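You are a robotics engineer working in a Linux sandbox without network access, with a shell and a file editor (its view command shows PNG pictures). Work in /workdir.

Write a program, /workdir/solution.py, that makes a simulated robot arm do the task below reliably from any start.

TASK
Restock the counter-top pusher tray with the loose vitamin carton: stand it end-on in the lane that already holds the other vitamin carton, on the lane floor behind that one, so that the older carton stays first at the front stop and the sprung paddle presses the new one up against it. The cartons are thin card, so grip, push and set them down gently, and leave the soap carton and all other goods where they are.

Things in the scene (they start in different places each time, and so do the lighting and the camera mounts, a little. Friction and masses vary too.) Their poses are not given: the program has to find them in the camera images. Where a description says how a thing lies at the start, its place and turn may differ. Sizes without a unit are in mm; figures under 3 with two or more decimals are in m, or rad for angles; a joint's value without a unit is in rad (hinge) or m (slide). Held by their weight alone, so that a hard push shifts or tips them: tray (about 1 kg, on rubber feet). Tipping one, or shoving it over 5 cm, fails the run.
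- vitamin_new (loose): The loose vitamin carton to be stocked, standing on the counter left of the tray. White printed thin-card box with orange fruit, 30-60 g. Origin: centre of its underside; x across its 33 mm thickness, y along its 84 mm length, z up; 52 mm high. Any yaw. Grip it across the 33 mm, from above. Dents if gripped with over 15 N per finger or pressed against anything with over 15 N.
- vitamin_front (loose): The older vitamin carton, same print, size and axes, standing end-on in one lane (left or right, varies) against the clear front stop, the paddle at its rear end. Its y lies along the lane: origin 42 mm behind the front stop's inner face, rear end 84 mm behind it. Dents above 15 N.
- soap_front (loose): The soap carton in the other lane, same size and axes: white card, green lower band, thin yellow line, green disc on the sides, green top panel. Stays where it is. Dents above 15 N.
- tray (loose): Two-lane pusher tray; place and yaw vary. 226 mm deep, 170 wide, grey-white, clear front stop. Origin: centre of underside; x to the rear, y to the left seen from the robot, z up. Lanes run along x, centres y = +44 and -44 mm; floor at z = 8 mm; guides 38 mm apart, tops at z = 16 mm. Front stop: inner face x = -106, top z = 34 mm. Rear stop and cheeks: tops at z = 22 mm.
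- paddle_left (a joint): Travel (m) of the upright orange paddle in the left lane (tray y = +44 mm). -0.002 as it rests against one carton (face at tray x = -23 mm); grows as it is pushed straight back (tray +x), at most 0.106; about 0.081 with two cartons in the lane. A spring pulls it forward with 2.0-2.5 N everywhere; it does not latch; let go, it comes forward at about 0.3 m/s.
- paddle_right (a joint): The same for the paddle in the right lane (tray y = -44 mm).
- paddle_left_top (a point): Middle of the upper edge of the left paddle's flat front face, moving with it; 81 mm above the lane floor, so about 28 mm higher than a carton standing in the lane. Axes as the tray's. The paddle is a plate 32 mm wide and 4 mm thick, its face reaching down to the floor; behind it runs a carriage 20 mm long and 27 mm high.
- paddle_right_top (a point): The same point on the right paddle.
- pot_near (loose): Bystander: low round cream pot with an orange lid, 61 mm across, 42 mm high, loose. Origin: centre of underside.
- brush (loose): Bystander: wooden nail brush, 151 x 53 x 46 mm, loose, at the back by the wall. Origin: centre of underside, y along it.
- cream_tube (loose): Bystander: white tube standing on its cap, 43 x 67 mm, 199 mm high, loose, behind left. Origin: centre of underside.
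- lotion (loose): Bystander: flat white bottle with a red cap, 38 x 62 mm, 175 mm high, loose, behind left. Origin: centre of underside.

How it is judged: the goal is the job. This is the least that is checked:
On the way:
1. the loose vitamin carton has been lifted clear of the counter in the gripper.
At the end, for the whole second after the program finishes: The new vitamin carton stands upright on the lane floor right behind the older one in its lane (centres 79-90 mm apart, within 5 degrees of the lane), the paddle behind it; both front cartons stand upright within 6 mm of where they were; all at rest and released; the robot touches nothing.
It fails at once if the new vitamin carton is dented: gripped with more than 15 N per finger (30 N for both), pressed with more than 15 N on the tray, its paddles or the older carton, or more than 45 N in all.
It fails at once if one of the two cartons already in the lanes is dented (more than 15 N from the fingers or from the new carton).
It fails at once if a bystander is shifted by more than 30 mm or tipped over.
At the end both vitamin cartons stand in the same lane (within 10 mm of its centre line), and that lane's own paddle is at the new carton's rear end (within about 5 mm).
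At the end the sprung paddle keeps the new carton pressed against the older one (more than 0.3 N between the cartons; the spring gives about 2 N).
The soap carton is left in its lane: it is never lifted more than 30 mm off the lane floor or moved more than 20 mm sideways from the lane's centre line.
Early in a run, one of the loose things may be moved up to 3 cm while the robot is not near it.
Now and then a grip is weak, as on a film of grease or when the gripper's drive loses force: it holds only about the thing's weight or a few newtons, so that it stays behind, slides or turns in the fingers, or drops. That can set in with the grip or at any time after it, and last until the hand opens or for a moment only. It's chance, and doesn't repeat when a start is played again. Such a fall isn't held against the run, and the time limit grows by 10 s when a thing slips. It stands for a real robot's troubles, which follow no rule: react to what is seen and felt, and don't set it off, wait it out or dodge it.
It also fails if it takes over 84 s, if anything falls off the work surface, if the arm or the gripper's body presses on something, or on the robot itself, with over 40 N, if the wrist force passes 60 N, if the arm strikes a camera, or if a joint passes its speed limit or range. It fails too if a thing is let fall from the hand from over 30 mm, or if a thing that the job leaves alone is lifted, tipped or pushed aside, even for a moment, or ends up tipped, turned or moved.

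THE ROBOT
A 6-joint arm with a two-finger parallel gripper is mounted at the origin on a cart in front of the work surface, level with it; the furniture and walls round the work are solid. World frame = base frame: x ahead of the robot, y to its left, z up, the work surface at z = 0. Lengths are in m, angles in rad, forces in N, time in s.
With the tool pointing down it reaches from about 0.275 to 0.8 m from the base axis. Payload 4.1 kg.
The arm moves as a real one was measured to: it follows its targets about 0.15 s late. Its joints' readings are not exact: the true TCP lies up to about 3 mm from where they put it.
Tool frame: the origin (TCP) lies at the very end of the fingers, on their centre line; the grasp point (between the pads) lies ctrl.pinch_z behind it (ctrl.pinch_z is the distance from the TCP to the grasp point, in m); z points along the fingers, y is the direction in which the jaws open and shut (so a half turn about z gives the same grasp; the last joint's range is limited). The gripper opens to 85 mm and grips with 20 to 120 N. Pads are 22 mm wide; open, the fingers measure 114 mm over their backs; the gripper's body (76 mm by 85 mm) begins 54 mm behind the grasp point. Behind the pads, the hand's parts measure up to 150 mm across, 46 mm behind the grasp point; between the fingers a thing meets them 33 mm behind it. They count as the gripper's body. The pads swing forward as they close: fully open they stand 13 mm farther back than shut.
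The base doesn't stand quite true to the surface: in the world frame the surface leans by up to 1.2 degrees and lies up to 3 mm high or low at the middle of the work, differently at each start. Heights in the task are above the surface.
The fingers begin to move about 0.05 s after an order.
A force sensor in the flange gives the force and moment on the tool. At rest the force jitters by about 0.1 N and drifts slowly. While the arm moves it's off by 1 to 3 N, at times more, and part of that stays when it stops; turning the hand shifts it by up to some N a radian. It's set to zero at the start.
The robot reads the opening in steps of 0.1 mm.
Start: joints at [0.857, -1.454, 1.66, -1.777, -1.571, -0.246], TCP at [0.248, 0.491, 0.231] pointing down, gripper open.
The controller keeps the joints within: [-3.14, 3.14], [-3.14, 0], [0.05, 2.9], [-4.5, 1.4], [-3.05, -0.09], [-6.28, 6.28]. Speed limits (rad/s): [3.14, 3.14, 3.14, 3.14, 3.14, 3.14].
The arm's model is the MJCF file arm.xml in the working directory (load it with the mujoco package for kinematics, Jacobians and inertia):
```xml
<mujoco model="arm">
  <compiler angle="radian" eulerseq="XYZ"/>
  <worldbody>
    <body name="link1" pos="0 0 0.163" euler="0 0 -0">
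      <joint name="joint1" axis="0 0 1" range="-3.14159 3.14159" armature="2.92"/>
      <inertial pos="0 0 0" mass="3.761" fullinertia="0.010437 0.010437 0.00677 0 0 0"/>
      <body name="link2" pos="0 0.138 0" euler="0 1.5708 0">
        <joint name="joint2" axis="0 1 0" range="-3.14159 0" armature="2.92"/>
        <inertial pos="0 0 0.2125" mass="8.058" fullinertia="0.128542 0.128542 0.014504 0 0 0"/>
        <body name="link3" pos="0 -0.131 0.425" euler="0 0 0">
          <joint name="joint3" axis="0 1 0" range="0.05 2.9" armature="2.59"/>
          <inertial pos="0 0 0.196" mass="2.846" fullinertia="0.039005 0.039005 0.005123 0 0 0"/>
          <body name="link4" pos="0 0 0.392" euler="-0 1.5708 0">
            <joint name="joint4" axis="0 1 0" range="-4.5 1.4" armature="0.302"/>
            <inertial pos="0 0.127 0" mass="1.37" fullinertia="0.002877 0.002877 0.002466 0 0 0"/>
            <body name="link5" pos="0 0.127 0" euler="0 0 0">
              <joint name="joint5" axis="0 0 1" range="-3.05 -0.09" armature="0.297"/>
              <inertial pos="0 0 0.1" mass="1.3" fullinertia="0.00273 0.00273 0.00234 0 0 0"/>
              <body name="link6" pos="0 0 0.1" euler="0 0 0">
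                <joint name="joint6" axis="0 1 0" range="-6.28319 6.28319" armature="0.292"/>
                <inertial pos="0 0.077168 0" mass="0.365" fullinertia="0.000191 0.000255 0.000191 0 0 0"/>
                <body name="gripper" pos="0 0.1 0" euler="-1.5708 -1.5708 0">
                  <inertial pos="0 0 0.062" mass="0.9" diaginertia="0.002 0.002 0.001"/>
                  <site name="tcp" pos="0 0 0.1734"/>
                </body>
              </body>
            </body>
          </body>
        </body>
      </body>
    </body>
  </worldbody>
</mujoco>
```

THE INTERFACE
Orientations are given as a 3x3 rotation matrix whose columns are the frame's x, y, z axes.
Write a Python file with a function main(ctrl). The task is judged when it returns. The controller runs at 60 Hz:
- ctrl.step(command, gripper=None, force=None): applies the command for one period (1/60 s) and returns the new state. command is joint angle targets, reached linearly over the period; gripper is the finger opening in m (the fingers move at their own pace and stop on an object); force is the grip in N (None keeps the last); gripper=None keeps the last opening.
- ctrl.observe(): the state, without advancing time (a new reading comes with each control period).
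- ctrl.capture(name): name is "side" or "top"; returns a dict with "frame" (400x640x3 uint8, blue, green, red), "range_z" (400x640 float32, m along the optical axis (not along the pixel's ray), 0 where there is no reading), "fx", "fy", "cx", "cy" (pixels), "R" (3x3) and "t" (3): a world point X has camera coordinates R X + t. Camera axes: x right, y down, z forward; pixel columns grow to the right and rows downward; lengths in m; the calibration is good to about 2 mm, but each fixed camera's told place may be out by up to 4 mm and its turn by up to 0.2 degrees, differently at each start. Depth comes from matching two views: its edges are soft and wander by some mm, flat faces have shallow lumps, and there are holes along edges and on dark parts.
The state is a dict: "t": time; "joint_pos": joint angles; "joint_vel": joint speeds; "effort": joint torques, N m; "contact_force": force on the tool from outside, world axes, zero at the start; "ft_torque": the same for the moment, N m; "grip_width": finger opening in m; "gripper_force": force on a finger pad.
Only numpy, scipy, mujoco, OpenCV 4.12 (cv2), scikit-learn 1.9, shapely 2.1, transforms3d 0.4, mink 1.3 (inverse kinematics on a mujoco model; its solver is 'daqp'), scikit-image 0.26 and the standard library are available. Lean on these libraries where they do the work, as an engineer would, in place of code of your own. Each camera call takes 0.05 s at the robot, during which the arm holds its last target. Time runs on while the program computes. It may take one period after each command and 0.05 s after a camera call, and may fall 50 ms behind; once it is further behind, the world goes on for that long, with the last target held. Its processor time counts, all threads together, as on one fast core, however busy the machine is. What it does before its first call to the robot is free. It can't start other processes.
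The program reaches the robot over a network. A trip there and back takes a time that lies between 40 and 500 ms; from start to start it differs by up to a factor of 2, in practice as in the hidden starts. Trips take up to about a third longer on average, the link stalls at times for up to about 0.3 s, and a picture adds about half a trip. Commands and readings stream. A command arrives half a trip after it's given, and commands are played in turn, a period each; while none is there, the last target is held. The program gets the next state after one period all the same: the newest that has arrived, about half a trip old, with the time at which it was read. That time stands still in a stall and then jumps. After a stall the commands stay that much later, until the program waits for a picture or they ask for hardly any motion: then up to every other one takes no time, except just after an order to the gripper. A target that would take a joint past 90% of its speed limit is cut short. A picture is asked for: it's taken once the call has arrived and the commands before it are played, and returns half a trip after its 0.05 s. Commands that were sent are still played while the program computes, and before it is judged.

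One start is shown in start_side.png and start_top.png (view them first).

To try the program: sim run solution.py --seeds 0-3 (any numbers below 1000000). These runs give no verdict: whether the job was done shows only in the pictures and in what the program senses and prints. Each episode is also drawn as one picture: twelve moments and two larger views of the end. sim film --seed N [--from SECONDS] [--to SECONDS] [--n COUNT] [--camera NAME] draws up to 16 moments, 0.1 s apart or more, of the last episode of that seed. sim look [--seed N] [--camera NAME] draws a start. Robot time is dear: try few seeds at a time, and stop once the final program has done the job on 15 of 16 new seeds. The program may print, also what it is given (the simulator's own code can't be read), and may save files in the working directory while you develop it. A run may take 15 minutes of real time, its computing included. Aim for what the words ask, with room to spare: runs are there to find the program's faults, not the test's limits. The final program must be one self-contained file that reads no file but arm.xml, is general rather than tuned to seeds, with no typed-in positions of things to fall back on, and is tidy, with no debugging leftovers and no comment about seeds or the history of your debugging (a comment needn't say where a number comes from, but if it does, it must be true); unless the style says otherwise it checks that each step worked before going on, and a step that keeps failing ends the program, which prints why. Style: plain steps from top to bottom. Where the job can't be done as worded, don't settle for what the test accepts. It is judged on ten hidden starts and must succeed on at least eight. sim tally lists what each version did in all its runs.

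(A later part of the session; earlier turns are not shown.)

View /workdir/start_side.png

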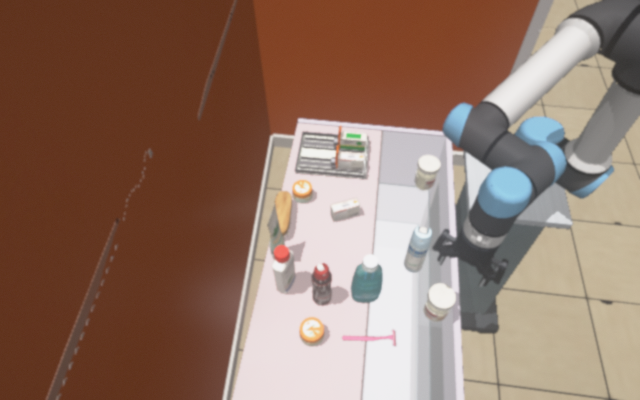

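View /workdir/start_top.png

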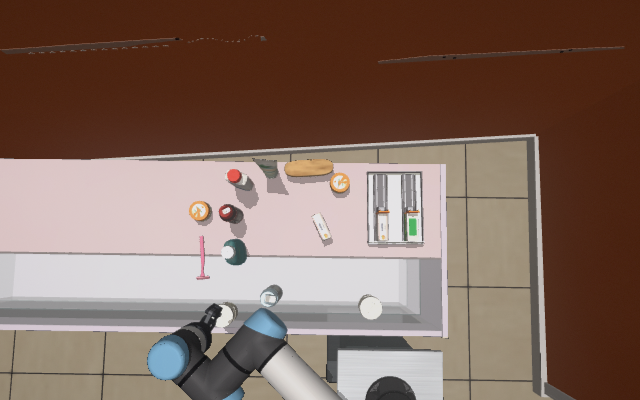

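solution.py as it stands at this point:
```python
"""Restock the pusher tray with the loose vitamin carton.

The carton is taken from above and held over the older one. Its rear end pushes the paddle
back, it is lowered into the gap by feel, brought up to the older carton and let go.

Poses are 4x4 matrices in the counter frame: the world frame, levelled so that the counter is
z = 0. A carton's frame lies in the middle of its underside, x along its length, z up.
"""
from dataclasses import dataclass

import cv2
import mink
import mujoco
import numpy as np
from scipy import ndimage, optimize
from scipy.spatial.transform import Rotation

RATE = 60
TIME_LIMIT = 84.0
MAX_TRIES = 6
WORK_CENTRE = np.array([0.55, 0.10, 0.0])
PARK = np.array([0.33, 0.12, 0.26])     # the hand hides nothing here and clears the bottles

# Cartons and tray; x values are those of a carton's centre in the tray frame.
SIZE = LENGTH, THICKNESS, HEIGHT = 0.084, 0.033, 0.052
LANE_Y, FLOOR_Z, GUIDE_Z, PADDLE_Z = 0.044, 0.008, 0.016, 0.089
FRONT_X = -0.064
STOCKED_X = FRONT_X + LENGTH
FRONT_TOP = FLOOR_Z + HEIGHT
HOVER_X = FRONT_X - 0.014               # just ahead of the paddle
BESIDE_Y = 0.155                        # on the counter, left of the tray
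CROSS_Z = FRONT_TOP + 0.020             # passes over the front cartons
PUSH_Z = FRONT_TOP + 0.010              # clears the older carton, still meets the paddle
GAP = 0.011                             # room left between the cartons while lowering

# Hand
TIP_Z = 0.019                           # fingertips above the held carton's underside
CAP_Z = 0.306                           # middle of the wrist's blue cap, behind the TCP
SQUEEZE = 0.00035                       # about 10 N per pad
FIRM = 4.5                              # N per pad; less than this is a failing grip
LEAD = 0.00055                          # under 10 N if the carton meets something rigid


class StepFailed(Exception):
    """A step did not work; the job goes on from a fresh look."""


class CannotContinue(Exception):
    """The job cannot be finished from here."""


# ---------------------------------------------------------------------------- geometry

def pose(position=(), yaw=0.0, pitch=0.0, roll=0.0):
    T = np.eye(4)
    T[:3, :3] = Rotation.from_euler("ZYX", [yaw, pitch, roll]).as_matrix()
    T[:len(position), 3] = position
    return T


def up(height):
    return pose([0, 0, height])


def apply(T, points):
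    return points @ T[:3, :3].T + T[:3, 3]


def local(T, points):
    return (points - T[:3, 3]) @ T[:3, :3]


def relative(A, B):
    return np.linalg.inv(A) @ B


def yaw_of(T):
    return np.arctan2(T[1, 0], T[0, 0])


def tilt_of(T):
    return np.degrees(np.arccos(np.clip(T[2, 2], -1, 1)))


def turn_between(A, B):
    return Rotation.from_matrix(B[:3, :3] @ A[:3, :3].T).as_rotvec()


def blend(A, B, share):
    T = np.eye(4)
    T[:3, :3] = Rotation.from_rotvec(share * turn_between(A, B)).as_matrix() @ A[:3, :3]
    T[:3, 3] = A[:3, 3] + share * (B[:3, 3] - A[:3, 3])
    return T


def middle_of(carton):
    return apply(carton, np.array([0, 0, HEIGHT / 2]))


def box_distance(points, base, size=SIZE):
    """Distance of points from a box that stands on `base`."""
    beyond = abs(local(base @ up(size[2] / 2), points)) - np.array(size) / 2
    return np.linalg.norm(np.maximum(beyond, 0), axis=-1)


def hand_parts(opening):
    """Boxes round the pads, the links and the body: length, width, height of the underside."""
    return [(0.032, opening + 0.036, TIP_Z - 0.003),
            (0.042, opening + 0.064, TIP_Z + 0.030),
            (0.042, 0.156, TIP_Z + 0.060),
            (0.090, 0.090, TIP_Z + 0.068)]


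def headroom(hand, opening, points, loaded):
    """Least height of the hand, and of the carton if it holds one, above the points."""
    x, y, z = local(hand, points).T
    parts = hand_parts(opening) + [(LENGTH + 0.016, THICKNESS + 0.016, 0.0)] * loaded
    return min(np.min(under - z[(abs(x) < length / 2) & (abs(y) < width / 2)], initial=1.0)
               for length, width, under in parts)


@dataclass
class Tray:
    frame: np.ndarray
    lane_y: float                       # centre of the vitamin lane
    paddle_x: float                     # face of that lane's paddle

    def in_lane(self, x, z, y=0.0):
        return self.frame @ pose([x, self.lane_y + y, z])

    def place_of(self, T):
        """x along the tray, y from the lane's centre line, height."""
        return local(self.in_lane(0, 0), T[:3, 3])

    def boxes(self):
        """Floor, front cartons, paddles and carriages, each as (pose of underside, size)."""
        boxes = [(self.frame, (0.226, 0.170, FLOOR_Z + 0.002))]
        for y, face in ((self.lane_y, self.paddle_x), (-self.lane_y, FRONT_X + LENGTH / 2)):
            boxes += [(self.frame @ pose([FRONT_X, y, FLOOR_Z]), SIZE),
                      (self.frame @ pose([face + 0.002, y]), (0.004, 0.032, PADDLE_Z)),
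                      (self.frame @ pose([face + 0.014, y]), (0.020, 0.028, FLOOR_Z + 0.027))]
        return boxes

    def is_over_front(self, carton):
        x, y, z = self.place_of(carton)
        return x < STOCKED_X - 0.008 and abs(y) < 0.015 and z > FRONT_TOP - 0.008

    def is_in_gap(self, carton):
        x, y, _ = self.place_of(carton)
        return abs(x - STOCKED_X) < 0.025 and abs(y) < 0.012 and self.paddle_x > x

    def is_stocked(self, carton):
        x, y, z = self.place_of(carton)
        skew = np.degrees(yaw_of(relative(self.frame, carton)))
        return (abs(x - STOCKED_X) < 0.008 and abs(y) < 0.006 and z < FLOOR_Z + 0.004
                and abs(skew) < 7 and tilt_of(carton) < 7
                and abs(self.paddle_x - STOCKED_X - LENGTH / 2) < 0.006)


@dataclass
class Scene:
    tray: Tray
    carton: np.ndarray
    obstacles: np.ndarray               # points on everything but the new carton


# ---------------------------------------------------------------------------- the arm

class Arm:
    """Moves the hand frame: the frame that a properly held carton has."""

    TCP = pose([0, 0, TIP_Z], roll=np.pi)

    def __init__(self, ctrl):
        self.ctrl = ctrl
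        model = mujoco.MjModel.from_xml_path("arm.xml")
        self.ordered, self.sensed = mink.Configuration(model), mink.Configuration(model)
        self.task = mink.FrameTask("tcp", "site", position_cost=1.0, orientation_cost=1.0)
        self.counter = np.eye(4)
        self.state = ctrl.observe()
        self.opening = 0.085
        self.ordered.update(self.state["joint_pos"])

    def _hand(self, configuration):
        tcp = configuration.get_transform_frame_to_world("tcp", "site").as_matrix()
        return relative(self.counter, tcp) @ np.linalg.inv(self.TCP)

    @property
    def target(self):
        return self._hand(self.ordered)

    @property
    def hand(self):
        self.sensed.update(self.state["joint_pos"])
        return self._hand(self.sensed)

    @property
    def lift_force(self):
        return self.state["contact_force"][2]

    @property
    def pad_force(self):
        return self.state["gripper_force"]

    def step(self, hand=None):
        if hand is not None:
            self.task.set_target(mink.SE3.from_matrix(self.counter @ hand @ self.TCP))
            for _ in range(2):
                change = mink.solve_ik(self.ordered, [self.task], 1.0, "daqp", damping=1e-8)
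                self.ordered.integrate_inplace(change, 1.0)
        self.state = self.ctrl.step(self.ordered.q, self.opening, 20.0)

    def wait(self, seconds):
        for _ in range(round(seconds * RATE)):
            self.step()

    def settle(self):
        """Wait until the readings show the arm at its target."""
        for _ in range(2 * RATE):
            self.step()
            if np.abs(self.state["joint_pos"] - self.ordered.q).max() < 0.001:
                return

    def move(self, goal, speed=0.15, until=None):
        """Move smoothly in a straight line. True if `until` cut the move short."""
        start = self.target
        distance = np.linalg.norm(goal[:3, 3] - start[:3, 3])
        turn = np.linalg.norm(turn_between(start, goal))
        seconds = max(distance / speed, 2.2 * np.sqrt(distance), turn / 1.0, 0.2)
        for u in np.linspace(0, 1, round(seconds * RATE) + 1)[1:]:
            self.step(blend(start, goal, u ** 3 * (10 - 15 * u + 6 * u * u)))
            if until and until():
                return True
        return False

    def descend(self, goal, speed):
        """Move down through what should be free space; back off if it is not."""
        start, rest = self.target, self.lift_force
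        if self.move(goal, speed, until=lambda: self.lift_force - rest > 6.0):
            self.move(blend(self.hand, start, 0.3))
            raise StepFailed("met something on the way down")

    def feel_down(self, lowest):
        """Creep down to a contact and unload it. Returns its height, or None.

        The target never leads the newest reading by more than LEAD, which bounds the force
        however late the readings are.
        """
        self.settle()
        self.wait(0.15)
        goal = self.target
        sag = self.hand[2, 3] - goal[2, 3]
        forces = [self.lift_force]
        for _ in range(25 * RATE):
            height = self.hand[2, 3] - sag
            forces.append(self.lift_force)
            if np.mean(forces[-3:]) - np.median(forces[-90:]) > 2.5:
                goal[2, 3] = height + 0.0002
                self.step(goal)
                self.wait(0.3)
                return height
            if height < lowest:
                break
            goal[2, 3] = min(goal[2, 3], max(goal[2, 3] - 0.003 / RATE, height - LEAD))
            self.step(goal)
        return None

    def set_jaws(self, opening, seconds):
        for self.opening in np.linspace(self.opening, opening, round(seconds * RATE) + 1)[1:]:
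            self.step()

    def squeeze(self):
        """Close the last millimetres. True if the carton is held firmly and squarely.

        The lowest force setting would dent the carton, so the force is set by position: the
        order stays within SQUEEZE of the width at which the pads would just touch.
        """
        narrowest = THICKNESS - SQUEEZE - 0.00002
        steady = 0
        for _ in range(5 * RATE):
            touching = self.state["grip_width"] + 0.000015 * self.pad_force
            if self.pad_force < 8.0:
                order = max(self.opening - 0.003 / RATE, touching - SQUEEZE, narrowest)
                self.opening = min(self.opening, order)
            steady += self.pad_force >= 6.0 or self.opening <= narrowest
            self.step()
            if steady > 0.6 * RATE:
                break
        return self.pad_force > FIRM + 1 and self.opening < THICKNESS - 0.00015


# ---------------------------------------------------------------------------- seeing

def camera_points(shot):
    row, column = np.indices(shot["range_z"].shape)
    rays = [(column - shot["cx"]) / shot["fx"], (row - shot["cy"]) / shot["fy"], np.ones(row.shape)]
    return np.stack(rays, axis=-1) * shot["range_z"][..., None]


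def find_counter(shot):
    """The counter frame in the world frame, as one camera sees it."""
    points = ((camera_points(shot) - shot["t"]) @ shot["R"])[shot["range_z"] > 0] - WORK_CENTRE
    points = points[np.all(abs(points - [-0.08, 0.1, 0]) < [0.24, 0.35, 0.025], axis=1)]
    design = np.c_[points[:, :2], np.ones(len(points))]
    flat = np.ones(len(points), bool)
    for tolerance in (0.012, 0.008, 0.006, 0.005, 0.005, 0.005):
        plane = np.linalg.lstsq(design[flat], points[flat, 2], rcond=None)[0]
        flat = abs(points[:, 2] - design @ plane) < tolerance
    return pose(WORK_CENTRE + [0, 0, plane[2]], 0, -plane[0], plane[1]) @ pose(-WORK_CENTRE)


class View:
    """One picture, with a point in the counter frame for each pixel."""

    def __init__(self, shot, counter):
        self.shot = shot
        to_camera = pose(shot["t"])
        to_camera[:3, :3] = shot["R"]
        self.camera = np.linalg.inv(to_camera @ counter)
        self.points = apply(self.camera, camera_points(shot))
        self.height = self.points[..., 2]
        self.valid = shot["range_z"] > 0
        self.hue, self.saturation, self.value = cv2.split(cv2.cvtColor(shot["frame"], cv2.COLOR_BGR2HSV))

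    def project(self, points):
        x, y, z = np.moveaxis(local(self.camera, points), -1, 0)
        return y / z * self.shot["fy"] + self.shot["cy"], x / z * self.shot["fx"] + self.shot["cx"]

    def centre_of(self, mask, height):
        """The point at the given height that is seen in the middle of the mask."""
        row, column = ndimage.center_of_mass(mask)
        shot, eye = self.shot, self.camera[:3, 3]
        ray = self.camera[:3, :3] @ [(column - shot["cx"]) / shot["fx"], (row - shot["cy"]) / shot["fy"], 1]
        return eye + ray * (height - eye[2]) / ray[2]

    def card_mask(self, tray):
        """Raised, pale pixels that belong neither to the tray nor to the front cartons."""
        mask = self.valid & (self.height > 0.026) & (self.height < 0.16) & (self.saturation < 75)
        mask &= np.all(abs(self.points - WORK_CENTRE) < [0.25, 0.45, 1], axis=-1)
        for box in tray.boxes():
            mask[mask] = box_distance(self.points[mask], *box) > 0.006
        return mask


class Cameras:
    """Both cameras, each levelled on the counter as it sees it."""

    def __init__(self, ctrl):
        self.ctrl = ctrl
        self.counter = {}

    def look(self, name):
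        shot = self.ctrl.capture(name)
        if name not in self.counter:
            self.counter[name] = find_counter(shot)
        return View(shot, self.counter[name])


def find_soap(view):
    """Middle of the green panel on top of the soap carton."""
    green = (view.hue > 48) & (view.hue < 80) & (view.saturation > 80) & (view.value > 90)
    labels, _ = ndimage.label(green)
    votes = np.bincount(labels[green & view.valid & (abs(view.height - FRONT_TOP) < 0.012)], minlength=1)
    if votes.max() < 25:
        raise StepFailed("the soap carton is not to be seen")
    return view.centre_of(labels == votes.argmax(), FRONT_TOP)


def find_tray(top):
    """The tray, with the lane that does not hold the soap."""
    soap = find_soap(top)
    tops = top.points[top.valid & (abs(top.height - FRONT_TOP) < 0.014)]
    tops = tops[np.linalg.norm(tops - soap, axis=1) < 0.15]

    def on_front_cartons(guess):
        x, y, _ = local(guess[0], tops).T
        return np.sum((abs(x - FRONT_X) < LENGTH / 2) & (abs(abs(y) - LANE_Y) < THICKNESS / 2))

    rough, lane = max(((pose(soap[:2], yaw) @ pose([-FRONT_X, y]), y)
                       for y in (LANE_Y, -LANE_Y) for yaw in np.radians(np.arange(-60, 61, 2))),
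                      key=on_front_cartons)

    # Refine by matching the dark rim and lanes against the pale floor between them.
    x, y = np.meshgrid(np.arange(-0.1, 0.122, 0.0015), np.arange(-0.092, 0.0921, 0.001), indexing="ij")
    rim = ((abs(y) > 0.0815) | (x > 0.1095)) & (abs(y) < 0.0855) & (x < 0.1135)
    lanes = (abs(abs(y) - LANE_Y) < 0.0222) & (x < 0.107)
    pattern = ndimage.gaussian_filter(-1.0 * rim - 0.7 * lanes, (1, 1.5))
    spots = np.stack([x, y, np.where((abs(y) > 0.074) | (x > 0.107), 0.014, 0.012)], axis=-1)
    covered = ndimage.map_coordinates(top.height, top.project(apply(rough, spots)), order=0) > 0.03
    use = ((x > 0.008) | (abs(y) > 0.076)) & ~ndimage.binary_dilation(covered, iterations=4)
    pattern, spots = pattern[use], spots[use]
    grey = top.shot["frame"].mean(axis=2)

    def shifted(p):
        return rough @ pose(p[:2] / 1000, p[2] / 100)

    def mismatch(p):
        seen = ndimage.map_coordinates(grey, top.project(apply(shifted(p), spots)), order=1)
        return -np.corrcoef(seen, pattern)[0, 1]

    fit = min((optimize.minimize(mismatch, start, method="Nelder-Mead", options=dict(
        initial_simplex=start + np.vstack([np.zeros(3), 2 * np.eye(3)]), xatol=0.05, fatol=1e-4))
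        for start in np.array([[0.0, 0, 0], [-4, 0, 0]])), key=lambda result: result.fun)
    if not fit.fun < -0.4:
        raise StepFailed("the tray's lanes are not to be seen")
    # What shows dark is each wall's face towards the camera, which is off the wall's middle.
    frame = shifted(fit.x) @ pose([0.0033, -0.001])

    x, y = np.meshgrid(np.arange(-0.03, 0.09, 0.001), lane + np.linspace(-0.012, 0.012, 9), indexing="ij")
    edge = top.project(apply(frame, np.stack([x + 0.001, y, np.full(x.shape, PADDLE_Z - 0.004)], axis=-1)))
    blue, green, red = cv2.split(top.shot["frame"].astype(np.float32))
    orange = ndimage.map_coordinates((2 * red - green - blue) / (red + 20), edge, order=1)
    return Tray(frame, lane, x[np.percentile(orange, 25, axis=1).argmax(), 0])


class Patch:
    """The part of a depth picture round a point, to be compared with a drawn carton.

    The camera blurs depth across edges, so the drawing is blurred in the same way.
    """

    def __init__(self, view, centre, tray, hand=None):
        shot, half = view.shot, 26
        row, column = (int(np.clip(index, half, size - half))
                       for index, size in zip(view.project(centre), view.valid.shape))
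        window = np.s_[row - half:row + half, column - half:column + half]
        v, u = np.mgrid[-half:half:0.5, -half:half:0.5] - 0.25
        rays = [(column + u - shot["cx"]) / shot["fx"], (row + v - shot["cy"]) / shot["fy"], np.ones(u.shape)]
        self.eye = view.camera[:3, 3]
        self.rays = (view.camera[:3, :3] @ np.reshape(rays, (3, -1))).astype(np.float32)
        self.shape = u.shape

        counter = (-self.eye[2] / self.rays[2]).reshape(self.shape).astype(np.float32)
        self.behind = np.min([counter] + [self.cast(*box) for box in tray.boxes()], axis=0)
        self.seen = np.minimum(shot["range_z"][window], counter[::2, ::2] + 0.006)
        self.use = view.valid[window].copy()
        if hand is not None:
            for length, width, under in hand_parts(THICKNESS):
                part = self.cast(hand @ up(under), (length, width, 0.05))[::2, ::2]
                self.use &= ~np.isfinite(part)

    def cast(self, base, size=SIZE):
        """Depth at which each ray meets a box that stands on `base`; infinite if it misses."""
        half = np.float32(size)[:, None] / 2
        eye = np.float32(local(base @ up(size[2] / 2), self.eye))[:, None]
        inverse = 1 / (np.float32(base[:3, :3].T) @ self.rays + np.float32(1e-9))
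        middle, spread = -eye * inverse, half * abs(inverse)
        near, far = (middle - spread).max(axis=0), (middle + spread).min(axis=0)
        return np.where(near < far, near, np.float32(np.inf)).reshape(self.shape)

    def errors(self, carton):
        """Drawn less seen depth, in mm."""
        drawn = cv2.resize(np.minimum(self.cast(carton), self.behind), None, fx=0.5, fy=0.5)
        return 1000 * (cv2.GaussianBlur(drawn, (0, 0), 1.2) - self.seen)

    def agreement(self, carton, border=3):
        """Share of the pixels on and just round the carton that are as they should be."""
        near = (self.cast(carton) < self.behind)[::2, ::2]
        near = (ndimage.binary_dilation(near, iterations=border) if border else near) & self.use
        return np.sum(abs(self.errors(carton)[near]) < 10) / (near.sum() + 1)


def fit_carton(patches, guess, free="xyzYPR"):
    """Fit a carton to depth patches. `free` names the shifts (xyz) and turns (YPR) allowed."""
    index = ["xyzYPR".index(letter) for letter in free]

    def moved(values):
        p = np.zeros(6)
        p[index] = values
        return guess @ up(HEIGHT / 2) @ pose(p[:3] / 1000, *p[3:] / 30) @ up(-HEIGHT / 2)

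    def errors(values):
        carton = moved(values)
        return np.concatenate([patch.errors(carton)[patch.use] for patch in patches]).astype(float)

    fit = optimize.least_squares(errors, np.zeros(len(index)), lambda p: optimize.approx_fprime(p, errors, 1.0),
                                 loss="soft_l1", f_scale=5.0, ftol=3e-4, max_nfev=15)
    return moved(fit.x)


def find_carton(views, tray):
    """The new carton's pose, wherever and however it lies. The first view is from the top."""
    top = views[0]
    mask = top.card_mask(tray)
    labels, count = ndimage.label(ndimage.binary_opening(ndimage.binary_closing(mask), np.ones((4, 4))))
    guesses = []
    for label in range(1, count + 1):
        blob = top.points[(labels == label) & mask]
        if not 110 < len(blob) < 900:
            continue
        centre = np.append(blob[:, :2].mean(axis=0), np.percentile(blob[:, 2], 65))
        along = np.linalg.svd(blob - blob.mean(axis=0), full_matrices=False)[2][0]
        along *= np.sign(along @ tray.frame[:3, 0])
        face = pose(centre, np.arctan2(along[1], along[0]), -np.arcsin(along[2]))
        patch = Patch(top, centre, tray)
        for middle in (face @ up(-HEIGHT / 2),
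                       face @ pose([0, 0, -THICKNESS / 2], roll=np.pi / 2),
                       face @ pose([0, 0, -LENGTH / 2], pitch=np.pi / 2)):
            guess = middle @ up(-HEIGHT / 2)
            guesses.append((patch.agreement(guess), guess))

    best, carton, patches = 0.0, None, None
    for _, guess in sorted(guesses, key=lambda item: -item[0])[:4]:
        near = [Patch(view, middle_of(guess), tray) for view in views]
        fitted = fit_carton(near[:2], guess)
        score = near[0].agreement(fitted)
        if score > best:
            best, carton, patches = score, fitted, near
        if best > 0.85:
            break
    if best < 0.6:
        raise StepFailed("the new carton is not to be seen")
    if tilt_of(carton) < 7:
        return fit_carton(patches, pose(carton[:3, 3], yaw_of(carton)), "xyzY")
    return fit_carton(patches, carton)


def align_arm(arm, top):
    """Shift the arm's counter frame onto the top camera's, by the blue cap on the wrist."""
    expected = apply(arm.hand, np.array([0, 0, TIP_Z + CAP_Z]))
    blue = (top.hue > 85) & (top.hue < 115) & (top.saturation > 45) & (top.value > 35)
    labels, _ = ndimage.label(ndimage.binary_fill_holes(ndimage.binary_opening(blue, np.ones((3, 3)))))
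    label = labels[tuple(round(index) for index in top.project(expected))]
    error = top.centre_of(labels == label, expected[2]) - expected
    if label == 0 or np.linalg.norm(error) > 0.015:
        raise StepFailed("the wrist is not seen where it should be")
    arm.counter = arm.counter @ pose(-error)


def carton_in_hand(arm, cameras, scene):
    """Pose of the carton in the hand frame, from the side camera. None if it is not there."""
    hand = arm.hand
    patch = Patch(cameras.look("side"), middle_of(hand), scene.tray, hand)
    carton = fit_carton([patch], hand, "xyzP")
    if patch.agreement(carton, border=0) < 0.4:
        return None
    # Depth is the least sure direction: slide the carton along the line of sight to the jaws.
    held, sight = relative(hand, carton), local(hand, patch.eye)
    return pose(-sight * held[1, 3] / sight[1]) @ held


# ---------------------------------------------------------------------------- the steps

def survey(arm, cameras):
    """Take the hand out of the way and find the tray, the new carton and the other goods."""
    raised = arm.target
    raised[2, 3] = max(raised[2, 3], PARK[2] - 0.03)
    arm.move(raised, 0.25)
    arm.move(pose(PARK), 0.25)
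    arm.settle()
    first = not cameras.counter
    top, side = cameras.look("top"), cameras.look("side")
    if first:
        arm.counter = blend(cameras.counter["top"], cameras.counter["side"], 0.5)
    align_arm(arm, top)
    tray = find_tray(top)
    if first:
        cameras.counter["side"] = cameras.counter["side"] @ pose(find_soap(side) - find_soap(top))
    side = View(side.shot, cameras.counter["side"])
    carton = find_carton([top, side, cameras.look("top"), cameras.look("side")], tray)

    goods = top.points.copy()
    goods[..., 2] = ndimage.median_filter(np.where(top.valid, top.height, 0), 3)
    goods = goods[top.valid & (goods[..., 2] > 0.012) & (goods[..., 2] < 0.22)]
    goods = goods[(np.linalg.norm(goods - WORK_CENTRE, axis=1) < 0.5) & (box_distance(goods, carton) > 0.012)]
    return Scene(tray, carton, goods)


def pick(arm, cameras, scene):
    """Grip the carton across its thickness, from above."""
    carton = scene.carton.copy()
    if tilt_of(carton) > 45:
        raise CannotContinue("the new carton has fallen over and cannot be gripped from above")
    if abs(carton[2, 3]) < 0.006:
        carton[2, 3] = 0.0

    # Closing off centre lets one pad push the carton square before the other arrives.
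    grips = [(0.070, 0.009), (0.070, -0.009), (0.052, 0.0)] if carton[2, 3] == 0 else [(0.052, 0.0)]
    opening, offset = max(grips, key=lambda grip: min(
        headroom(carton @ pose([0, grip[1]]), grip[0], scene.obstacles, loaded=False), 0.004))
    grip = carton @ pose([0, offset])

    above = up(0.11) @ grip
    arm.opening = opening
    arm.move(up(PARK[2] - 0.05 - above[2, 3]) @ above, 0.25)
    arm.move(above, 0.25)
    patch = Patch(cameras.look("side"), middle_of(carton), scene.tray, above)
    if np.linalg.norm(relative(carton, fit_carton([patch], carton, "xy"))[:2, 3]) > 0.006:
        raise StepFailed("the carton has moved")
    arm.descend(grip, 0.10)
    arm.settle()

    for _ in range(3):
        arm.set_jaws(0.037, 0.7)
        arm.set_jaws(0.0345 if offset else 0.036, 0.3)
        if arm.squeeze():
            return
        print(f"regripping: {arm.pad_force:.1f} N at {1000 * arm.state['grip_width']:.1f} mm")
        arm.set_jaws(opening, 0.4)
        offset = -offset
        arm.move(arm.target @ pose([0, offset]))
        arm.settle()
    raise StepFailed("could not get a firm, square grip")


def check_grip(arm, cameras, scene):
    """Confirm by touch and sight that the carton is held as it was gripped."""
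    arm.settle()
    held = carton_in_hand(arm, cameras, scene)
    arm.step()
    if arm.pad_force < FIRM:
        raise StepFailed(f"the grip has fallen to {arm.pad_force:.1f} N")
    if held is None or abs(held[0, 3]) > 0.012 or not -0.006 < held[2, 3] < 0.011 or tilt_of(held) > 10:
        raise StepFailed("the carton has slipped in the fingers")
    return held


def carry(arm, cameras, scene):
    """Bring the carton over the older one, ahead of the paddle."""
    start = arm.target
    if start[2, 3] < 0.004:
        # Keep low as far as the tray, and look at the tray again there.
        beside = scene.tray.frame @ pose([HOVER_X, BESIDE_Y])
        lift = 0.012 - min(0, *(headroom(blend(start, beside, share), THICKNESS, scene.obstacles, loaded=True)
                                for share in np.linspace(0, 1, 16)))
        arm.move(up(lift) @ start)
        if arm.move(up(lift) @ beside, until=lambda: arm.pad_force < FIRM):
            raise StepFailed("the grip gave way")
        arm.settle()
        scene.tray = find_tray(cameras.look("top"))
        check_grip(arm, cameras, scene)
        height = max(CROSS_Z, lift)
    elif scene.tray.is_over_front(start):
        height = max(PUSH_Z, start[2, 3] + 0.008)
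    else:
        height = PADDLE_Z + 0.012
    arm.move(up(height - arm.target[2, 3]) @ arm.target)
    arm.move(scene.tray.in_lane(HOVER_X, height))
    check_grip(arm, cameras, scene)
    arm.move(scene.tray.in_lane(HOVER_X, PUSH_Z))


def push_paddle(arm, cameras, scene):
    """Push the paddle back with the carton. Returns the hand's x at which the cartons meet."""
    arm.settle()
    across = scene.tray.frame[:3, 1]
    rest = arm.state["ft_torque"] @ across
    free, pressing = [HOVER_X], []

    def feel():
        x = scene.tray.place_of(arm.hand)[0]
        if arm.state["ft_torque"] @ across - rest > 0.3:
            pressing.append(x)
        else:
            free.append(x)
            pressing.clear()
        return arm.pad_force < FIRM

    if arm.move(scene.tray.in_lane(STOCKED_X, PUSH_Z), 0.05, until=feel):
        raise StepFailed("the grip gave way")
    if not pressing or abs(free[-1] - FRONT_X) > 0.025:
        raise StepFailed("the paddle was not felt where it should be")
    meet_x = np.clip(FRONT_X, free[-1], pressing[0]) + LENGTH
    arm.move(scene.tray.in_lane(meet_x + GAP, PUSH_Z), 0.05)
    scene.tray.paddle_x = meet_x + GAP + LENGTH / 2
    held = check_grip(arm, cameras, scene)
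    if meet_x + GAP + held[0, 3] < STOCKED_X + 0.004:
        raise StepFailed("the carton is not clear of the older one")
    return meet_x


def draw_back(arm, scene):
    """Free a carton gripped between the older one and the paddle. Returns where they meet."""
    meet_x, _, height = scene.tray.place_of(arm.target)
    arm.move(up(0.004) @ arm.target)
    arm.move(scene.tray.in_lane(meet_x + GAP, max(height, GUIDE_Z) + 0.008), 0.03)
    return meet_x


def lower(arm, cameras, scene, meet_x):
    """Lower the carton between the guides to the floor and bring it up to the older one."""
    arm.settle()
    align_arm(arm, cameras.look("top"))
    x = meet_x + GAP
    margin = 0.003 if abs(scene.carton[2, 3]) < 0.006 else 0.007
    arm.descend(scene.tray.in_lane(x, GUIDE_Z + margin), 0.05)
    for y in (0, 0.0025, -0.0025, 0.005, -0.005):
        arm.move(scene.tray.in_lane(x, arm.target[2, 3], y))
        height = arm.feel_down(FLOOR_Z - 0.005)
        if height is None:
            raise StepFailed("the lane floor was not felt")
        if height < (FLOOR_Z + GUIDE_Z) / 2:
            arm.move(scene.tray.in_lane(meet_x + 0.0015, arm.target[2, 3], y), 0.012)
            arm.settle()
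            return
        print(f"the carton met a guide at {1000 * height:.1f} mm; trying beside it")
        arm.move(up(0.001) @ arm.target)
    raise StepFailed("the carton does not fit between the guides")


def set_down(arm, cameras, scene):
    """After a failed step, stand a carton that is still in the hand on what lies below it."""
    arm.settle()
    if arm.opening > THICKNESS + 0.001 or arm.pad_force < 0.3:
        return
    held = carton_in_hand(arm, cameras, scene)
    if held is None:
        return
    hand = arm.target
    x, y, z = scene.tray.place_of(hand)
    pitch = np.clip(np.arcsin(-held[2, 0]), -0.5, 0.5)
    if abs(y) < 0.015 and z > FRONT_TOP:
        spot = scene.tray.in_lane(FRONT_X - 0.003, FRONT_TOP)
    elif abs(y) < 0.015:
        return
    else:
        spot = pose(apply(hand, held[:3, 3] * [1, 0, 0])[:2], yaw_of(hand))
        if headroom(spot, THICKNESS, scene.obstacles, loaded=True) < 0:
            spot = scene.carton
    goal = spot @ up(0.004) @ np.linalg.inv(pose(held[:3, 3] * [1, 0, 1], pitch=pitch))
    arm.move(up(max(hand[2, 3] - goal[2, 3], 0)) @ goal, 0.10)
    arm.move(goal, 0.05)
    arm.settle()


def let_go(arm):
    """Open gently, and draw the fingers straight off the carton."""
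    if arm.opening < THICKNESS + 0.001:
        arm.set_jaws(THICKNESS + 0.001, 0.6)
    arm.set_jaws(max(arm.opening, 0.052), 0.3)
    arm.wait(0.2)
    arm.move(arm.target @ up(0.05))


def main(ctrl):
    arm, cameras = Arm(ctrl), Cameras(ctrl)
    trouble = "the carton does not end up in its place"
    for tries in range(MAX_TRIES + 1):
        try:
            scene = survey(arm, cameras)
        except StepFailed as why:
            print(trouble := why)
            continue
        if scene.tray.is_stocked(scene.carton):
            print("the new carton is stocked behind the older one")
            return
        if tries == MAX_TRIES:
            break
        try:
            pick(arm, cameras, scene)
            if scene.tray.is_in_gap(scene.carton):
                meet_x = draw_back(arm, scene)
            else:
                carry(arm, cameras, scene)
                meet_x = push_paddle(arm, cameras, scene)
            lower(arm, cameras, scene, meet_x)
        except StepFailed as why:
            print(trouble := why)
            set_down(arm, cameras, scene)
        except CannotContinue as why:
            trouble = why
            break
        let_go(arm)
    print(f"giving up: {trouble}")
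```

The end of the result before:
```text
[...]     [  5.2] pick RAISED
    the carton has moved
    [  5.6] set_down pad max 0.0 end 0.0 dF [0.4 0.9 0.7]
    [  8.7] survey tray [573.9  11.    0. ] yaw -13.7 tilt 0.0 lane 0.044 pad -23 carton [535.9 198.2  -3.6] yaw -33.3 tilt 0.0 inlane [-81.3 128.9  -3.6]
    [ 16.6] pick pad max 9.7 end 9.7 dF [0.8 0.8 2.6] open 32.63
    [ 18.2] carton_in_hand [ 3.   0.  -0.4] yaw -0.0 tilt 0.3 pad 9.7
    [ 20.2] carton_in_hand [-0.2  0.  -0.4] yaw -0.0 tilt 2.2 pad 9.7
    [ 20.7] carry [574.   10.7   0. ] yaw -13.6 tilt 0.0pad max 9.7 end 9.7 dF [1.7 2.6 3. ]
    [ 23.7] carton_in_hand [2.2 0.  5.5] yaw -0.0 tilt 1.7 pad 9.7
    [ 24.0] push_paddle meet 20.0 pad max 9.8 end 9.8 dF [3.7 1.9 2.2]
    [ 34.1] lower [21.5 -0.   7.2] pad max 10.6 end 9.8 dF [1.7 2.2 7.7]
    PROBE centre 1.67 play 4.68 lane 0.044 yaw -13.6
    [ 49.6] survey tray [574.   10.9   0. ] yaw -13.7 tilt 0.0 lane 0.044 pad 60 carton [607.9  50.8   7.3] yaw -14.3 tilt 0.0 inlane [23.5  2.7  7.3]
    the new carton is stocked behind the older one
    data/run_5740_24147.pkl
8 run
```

```bash
cd /workdir; python - <<'E'
s=open('solution.py').read()
def rep(a,b):
    global s
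    assert s.count(a)==1,a
    s=s.replace(a,b)
def between(a,b,new):
    global s
    i=s.index(a); j=s.index(b,i); s=s[:i]+new+s[j:]
rep("pose([0.0033, -0.001])","pose([0.0033, -0.0013])")
between("def hand_parts(","@dataclass",'''def hand_parts(opening):
    """Boxes round the pads, the links and the body: length, width, height of the underside."""
    return [(0.032, opening + 0.036, TIP_Z - 0.003),
            (0.042, opening + 0.064, TIP_Z + 0.030),
            (0.042, 0.55 * opening + 0.112, TIP_Z + 0.056),
            (0.090, 0.090, TIP_Z + 0.068)]


def intrusions(hand, opening, points, loaded):
    """How far points reach up into the hand, and into the carton if it holds one."""
    x, y, z = local(hand, points).T
    parts = hand_parts(opening) + [(LENGTH + 0.016, THICKNESS + 0.016, 0.0)] * loaded
    return np.concatenate([z[(abs(x) < length / 2) & (abs(y) < width / 2) & (z > under)] - under
                           for length, width, under in parts])


''')
rep('''def tilt_of(T):''','''def pitch_of(T):
    return -np.arcsin(T[2, 0])


def tilt_of(T):''')
between("    def is_stocked(","@dataclass",'''    def is_stocked(self, carton):
        return (self.is_in_gap(carton) and carton[2, 3] < FLOOR_Z + 0.0035 and tilt_of(carton) < 5
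                and abs(self.paddle_x - STOCKED_X - LENGTH / 2) < 0.006)


''')
between("    if tilt_of(carton) < 7:\n        return fit_carton","def align_arm(",'''
    # Small tilts are within the noise, and the lane and paddle fix a carton that is between them.
    if abs(carton[2, 1]) > np.sin(np.radians(22)):
        return fit_carton(patches, carton)
    in_gap, on_counter = tray.is_in_gap(carton), carton[2, 3] < 0.005
    upright = pose(middle_of(carton), yaw_of(carton), pitch_of(carton)) @ up(-HEIGHT / 2)
    if in_gap:
        upright = tray.in_lane(tray.paddle_x - LENGTH / 2, carton[2, 3]) @ pose(pitch=pitch_of(carton))
    free = "yz" if in_gap else "xyzY"
    carton = fit_carton(patches, upright, free + "P")
    if tilt_of(carton) < (12 if on_counter else 6):
        carton = fit_carton(patches, pose(carton[:3, 3], yaw_of(carton)), free)
    return carton


''')
between('    carton = fit_carton([patch], hand, "xyzP")','    # Depth is the least','''    starts = [hand @ up(HEIGHT / 2 - drop) @ pose([shift], pitch=pitch) @ up(-HEIGHT / 2)
              for shift in (0, -0.015, -0.030) for drop in (0, 0.012, 0.024) for pitch in np.arange(-4, 5) * 0.25]
    start = min(starts, key=lambda carton: np.minimum(abs(patch.errors(carton)[patch.use]), 40).sum())
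    carton = fit_carton([patch], start, "xyzP")
    if patch.agreement(carton, border=0) < 0.4:
        return None
''')
between("    if abs(carton[2, 3]) < 0.006:\n","    grip = carton @ pose",'''    carton[2, 3] = scene.support if scene.support is not None else carton[2, 3]
    on_counter = scene.support == 0

    # Closing off centre lets one pad push the carton square before the other arrives.
    grips = [(0.070, 0.009), (0.070, -0.009), (0.054, 0.003), (0.054, -0.003)] if on_counter else [(0.054, 0.0)]
    opening, offset = min(grips, key=lambda grip: len(
        intrusions(carton @ pose([0, grip[1]]), grip[0], scene.obstacles, loaded=False)))
''')
rep('''    obstacles: np.ndarray               # points on everything but the new carton
''','''    obstacles: np.ndarray               # points on everything but the new carton

    @property
    def support(self):
        """Height of the counter or a front carton's top, if the new carton stands on either."""
        for height in (0.0, FRONT_TOP):
            off_tray = np.any(abs(local(self.tray.frame, self.carton[:3, 3])[:2]) > [0.113, 0.085])
            if tilt_of(self.carton) < 1 and abs(self.carton[2, 3] - height) < 0.007 and off_tray == (height == 0):
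                return height
        return None
''')
rep('''        arm.set_jaws(0.037, 0.7)
        arm.set_jaws(0.0345 if offset else 0.036, 0.3)
''','''        loose_fit = 0.0348 if on_counter else 0.0375
        arm.set_jaws(loose_fit + 0.002, 0.7)
        arm.set_jaws(loose_fit, 0.3)
''')
rep("for _ in range(5 * RATE):","for _ in range(7 * RATE):")
rep("    if start[2, 3] < 0.004:\n","    if scene.support == 0:\n")
between("        lift = 0.012 - min(","        arm.move(up(lift) @ start)",'''        lift = 0.012 + max(intrusions(blend(start, beside, share), THICKNESS, scene.obstacles, loaded=True).max(initial=0)
                           for share in np.linspace(0, 1, 16))
''')
between("def lower(","def let_go(",'''def lower(arm, cameras, scene, meet_x):
    """Lower the carton between the guides to the floor and bring it up to the older one."""
    tray, x = scene.tray, meet_x + GAP
    align_arm(arm, cameras.look("top"))
    pushed = arm.moment_about(tray.frame[:3, 1])
    arm.descend(tray.in_lane(x, GUIDE_Z + (0.007 if scene.support is None else 0.003)), 0.05)
    for y in (0, 0.0025, -0.0025, 0.005, -0.005):
        rest = arm.moment_about(tray.frame[:3, 0])
        if arm.move(tray.in_lane(x, arm.target[2, 3], y), 0.006,
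                    until=lambda: abs(arm.moment_about(tray.frame[:3, 0]) - rest) > 0.6):
            raise StepFailed("the carton is caught from the side")
        height = arm.feel_down(FLOOR_Z - 0.005)
        if height is None:
            raise StepFailed("the lane floor was not felt")
        if height < (FLOOR_Z + GUIDE_Z) / 2:
            break
        if arm.pad_force < FIRM:
            raise StepFailed("the grip gave way")
        print(f"the carton met a guide at {1000 * height:.1f} mm; trying beside it")
        arm.move(up(0.001) @ arm.target)
        arm.settle()
    else:
        raise StepFailed("the carton does not fit between the guides")

    # Once the older carton takes the paddle's push off the hand, the gap is closed.
    arm.move(tray.in_lane(meet_x + 0.0015, arm.target[2, 3], y), 0.008,
             until=lambda: pushed - arm.moment_about(tray.frame[:3, 1]) > 0.5)
    arm.settle()


def set_down(arm, cameras, scene):
    """After a failed step, bring a carton that is still in the hand down to a safe place."""
    arm.settle()
    tray, hand = scene.tray, arm.target
    _, y, z = tray.place_of(hand)
    over_lane = abs(y) < 0.015
    if not arm.is_holding or (over_lane and z < FRONT_TOP):
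        return
    held = carton_in_hand(arm, cameras, scene)
    if held is None:
        held = up(-0.020)
    if over_lane:
        spot = tray.in_lane(FRONT_X - 0.003, FRONT_TOP)
    else:
        spot = pose(apply(hand, held[:3, 3] * [1, 0, 0])[:2], yaw_of(hand))
        if len(intrusions(spot, THICKNESS, scene.obstacles, loaded=True)):
            spot = scene.carton

    # Turn the hand to level the carton, and stop with its lowest edge just above the spot.
    turn = pose(pitch=-np.clip(pitch_of(held), -0.5, 0.5))
    under = apply(turn @ held, np.array([[LENGTH / 2, 0, 0], [-LENGTH / 2, 0, 0]]))
    goal = spot @ pose([-under[:, 0].mean(), 0, 0.007 - under[:, 2].min()]) @ turn
    height = max(hand[2, 3], goal[2, 3])
    arm.move(up(height - hand[2, 3]) @ hand)
    arm.move(up(height - goal[2, 3]) @ goal, 0.10)
    arm.move(goal, 0.05)
    arm.settle()


''')
rep('''    def step(self, hand=None):''','''    @property
    def is_holding(self):
        return self.opening < THICKNESS + 0.001 and self.state["grip_width"] > self.opening + 0.00012

    def moment_about(self, axis):
        """Sideways forces at the fingers show more cleanly in the moment than in the force."""
        return self.state["ft_torque"] @ axis

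    def step(self, hand=None):''')
rep('rest = arm.state["ft_torque"] @ across','rest = arm.moment_about(across)')
rep('if arm.state["ft_torque"] @ across - rest','if arm.moment_about(across) - rest')
rep('''        distance = np.linalg.norm(goal[:3, 3] - start[:3, 3])
''','''        distance = np.linalg.norm(goal[:3, 3] - start[:3, 3])
''')
rep('''            self.step(blend(start, goal, u ** 3 * (10 - 15 * u + 6 * u * u)))
            if until and until():
                return True
''','''            if until and until():
                return True
            self.step(blend(start, goal, u ** 3 * (10 - 15 * u + 6 * u * u)))
''')
rep('''    arm.move(scene.tray.in_lane(meet_x + GAP, max(height, GUIDE_Z) + 0.008), 0.03)
''','''    arm.move(scene.tray.in_lane(meet_x + GAP, max(height, GUIDE_Z) + 0.008), 0.03)
    arm.settle()
''')
between("def let_go(","def main(",'''def let_go(arm):
    """Open gently, and draw the fingers straight off the carton."""
    if arm.opening < THICKNESS + 0.001:
        arm.set_jaws(THICKNESS + 0.001, 0.6)
        arm.set_jaws(0.052, 0.3)
        arm.wait(0.2)
    if tilt_of(arm.target) > 3:
        arm.move(arm.target @ up(0.05))


''')
open('solution.py','w').write(s)
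E
cat > dev/t7.py <<'E'
import sys,time; sys.path.insert(0,'.')
from solution import *
import solution as S, pickle,glob
np.set_printoptions(precision=1,suppress=True,linewidth=200)
class A: pass
for f in sorted(glob.glob('data/run_*.pkl')):
    L=pickle.load(open(f,'rb')); sh=L['shots']; print(f); i=0; side_c=[s[3] for s in sh if s[1]=='side'][-1]
    while i<len(sh):
        if sh[i][0]=='survey' and i+3<len(sh):
            vs=[View(s[2],s[3] if s[1]=='top' else side_c) for s in sh[i:i+4]]; i+=4
            tr=find_tray(vs[0]); t0=time.time(); C=find_carton(vs,tr); sc=Scene(tr,C,None)
            if sh[i-1][6]>30:
                old=fit_carton([Patch(v,middle_of(C),tr) for v in vs],C,"P")
                print('  survey',tr.place_of(C)*1e3,round(tilt_of(C),1),round(np.degrees(pitch_of(old)),1),round(tr.paddle_x*1e3),tr.is_stocked(C),sc.support,round(time.time()-t0,2))
            else: print('  s',round(C[2,3]*1e3,1),sc.support,end='')
        elif sh[i][0]=='carton_in_hand':
            a=A(); a.hand=sh[i][4]; a.look=lambda n:View(sh[i][2],side_c); a.tray=Tray(tr.frame,tr.lane_y,max(-.022,tr.place_of(a.hand)[0]+.042)); t0=time.time()
            h=carton_in_hand(a,a,a); print('  h',h[[0,2],3]*1e3,round(tilt_of(h),1),end=''); i+=1
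        else: i+=1
E
python dev/t7.py
```

```text
data/run_5576_24145.pkl
  s 0.2 0.0  s 0.3 0.0  h [-2.7  1.1] 4.1  h [ 3.5 -0.1] 0.4  h [ 4.5 -1.6] 2.5  survey [18.9  0.5  5.8] 0.0 -1.4 61 True None 0.18
data/run_5592_23986.pkl
  s -1.6 0.0  s -2.3 0.0  h [-1.5  2.5] 2.2  h [-3.4  1.6] 4.1  h [-4.6  3. ] 7.8  survey [17.3  1.2  8.9] 0.0 1.5 61 True None 0.08
data/run_5652_23988.pkl
  s -1.0 0.0  s -0.2 0.0  h [1.6 1.3] 1.5  h [0.3 2. ] 5.2  h [1.  6.2] 0.4  survey [18.1  3.1  9.1] 0.0 0.0 60 True None 0.11
data/run_5668_23988.pkl
  s -0.3 0.0  s -2.1 0.0  h [-1.5  1.4] 0.7  h [-1.3  0.8] 0.2  h [-2.7 -0.1] 2.6  survey [16.3  1.5  5. ] 0.0 1.7 59 True None 0.1
data/run_5735_23990.pkl
  s -0.7 0.0  s -2.2 0.0  h [1.1 0.1] 0.4  h [-0.3  0.9] 6.3  h [0.5 3.7] 0.2  survey [17.8  1.4  6.1] 0.0 -0.5 62 True None 0.11
data/run_5740_24147.pkl
  s -0.6 0.0  s -3.4 0.0  h [-20.6  -2.3] 58.3  h [ 0.1 -0.4] 2.5  h [1.7 4.2] 2.7  survey [18.8  3.1  7.2] 0.0 -2.9 60 True None 0.11
data/run_5803_24102.pkl
  s -2.8 0.0  s -1.5 0.0  h [ 0.  -9.1] 2.4  h [-3.4 -0.9] 4.1  h [1.9 2.5] 1.2  survey [17.1  2.   7.8] 0.0 -0.3 59 True None 0.11
data/run_5863_24077.pkl
  s -4.6 0.0  s -2.1 0.0  h [2.8 1. ] 3.6  h [0.9 2.2] 0.4  h [-1.9  1.6] 5.2  survey [17.5  0.6  7.1] 0.0 2.6 59 True None 0.09
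data/run_5880_24106.pkl
  s -2.2 0.0  s -2.3 0.0  h [0.1 3.4] 0.6  h [-0.4  1.9] 0.7  h [1.3 0.2] 3.0  survey [17.   1.7  4.5] 0.0 -1.9 60 True None 0.11
  survey [18.8  2.1  5.3] 0.0 1.3 60 True None 0.09
  survey [19.7  3.2  6. ] 0.0 0.0 60 True None 0.09
data/run_5894_24131.pkl
  s -1.4 0.0  s -0.8 0.0  h [-3.8  3.1] 4.3  h [0.7 4. ] 2.1  h [-0.4  4.4] 0.4  survey [18.7  0.3  6.3] 0.0 0.8 60 True None 0.11
data/run_5896_24126.pkl
  s -3.6 0.0  s -2.4 0.0  h [-2.6  2.4] 0.1  h [-2.   4.4] 2.9  h [0.2 3.7] 0.3  survey [16.7  0.7  7.4] 0.0 2.3 60 True None 0.09
data/run_5942_24083.pkl
  s -0.6 0.0  s -0.4 0.0  h [22.4 -5.9] 52.6  h [4.  2.3] 0.2  h [4.9 3.8] 0.7  survey [19.5  0.9  7.5] 0.0 -0.3 62 True None 0.18
```

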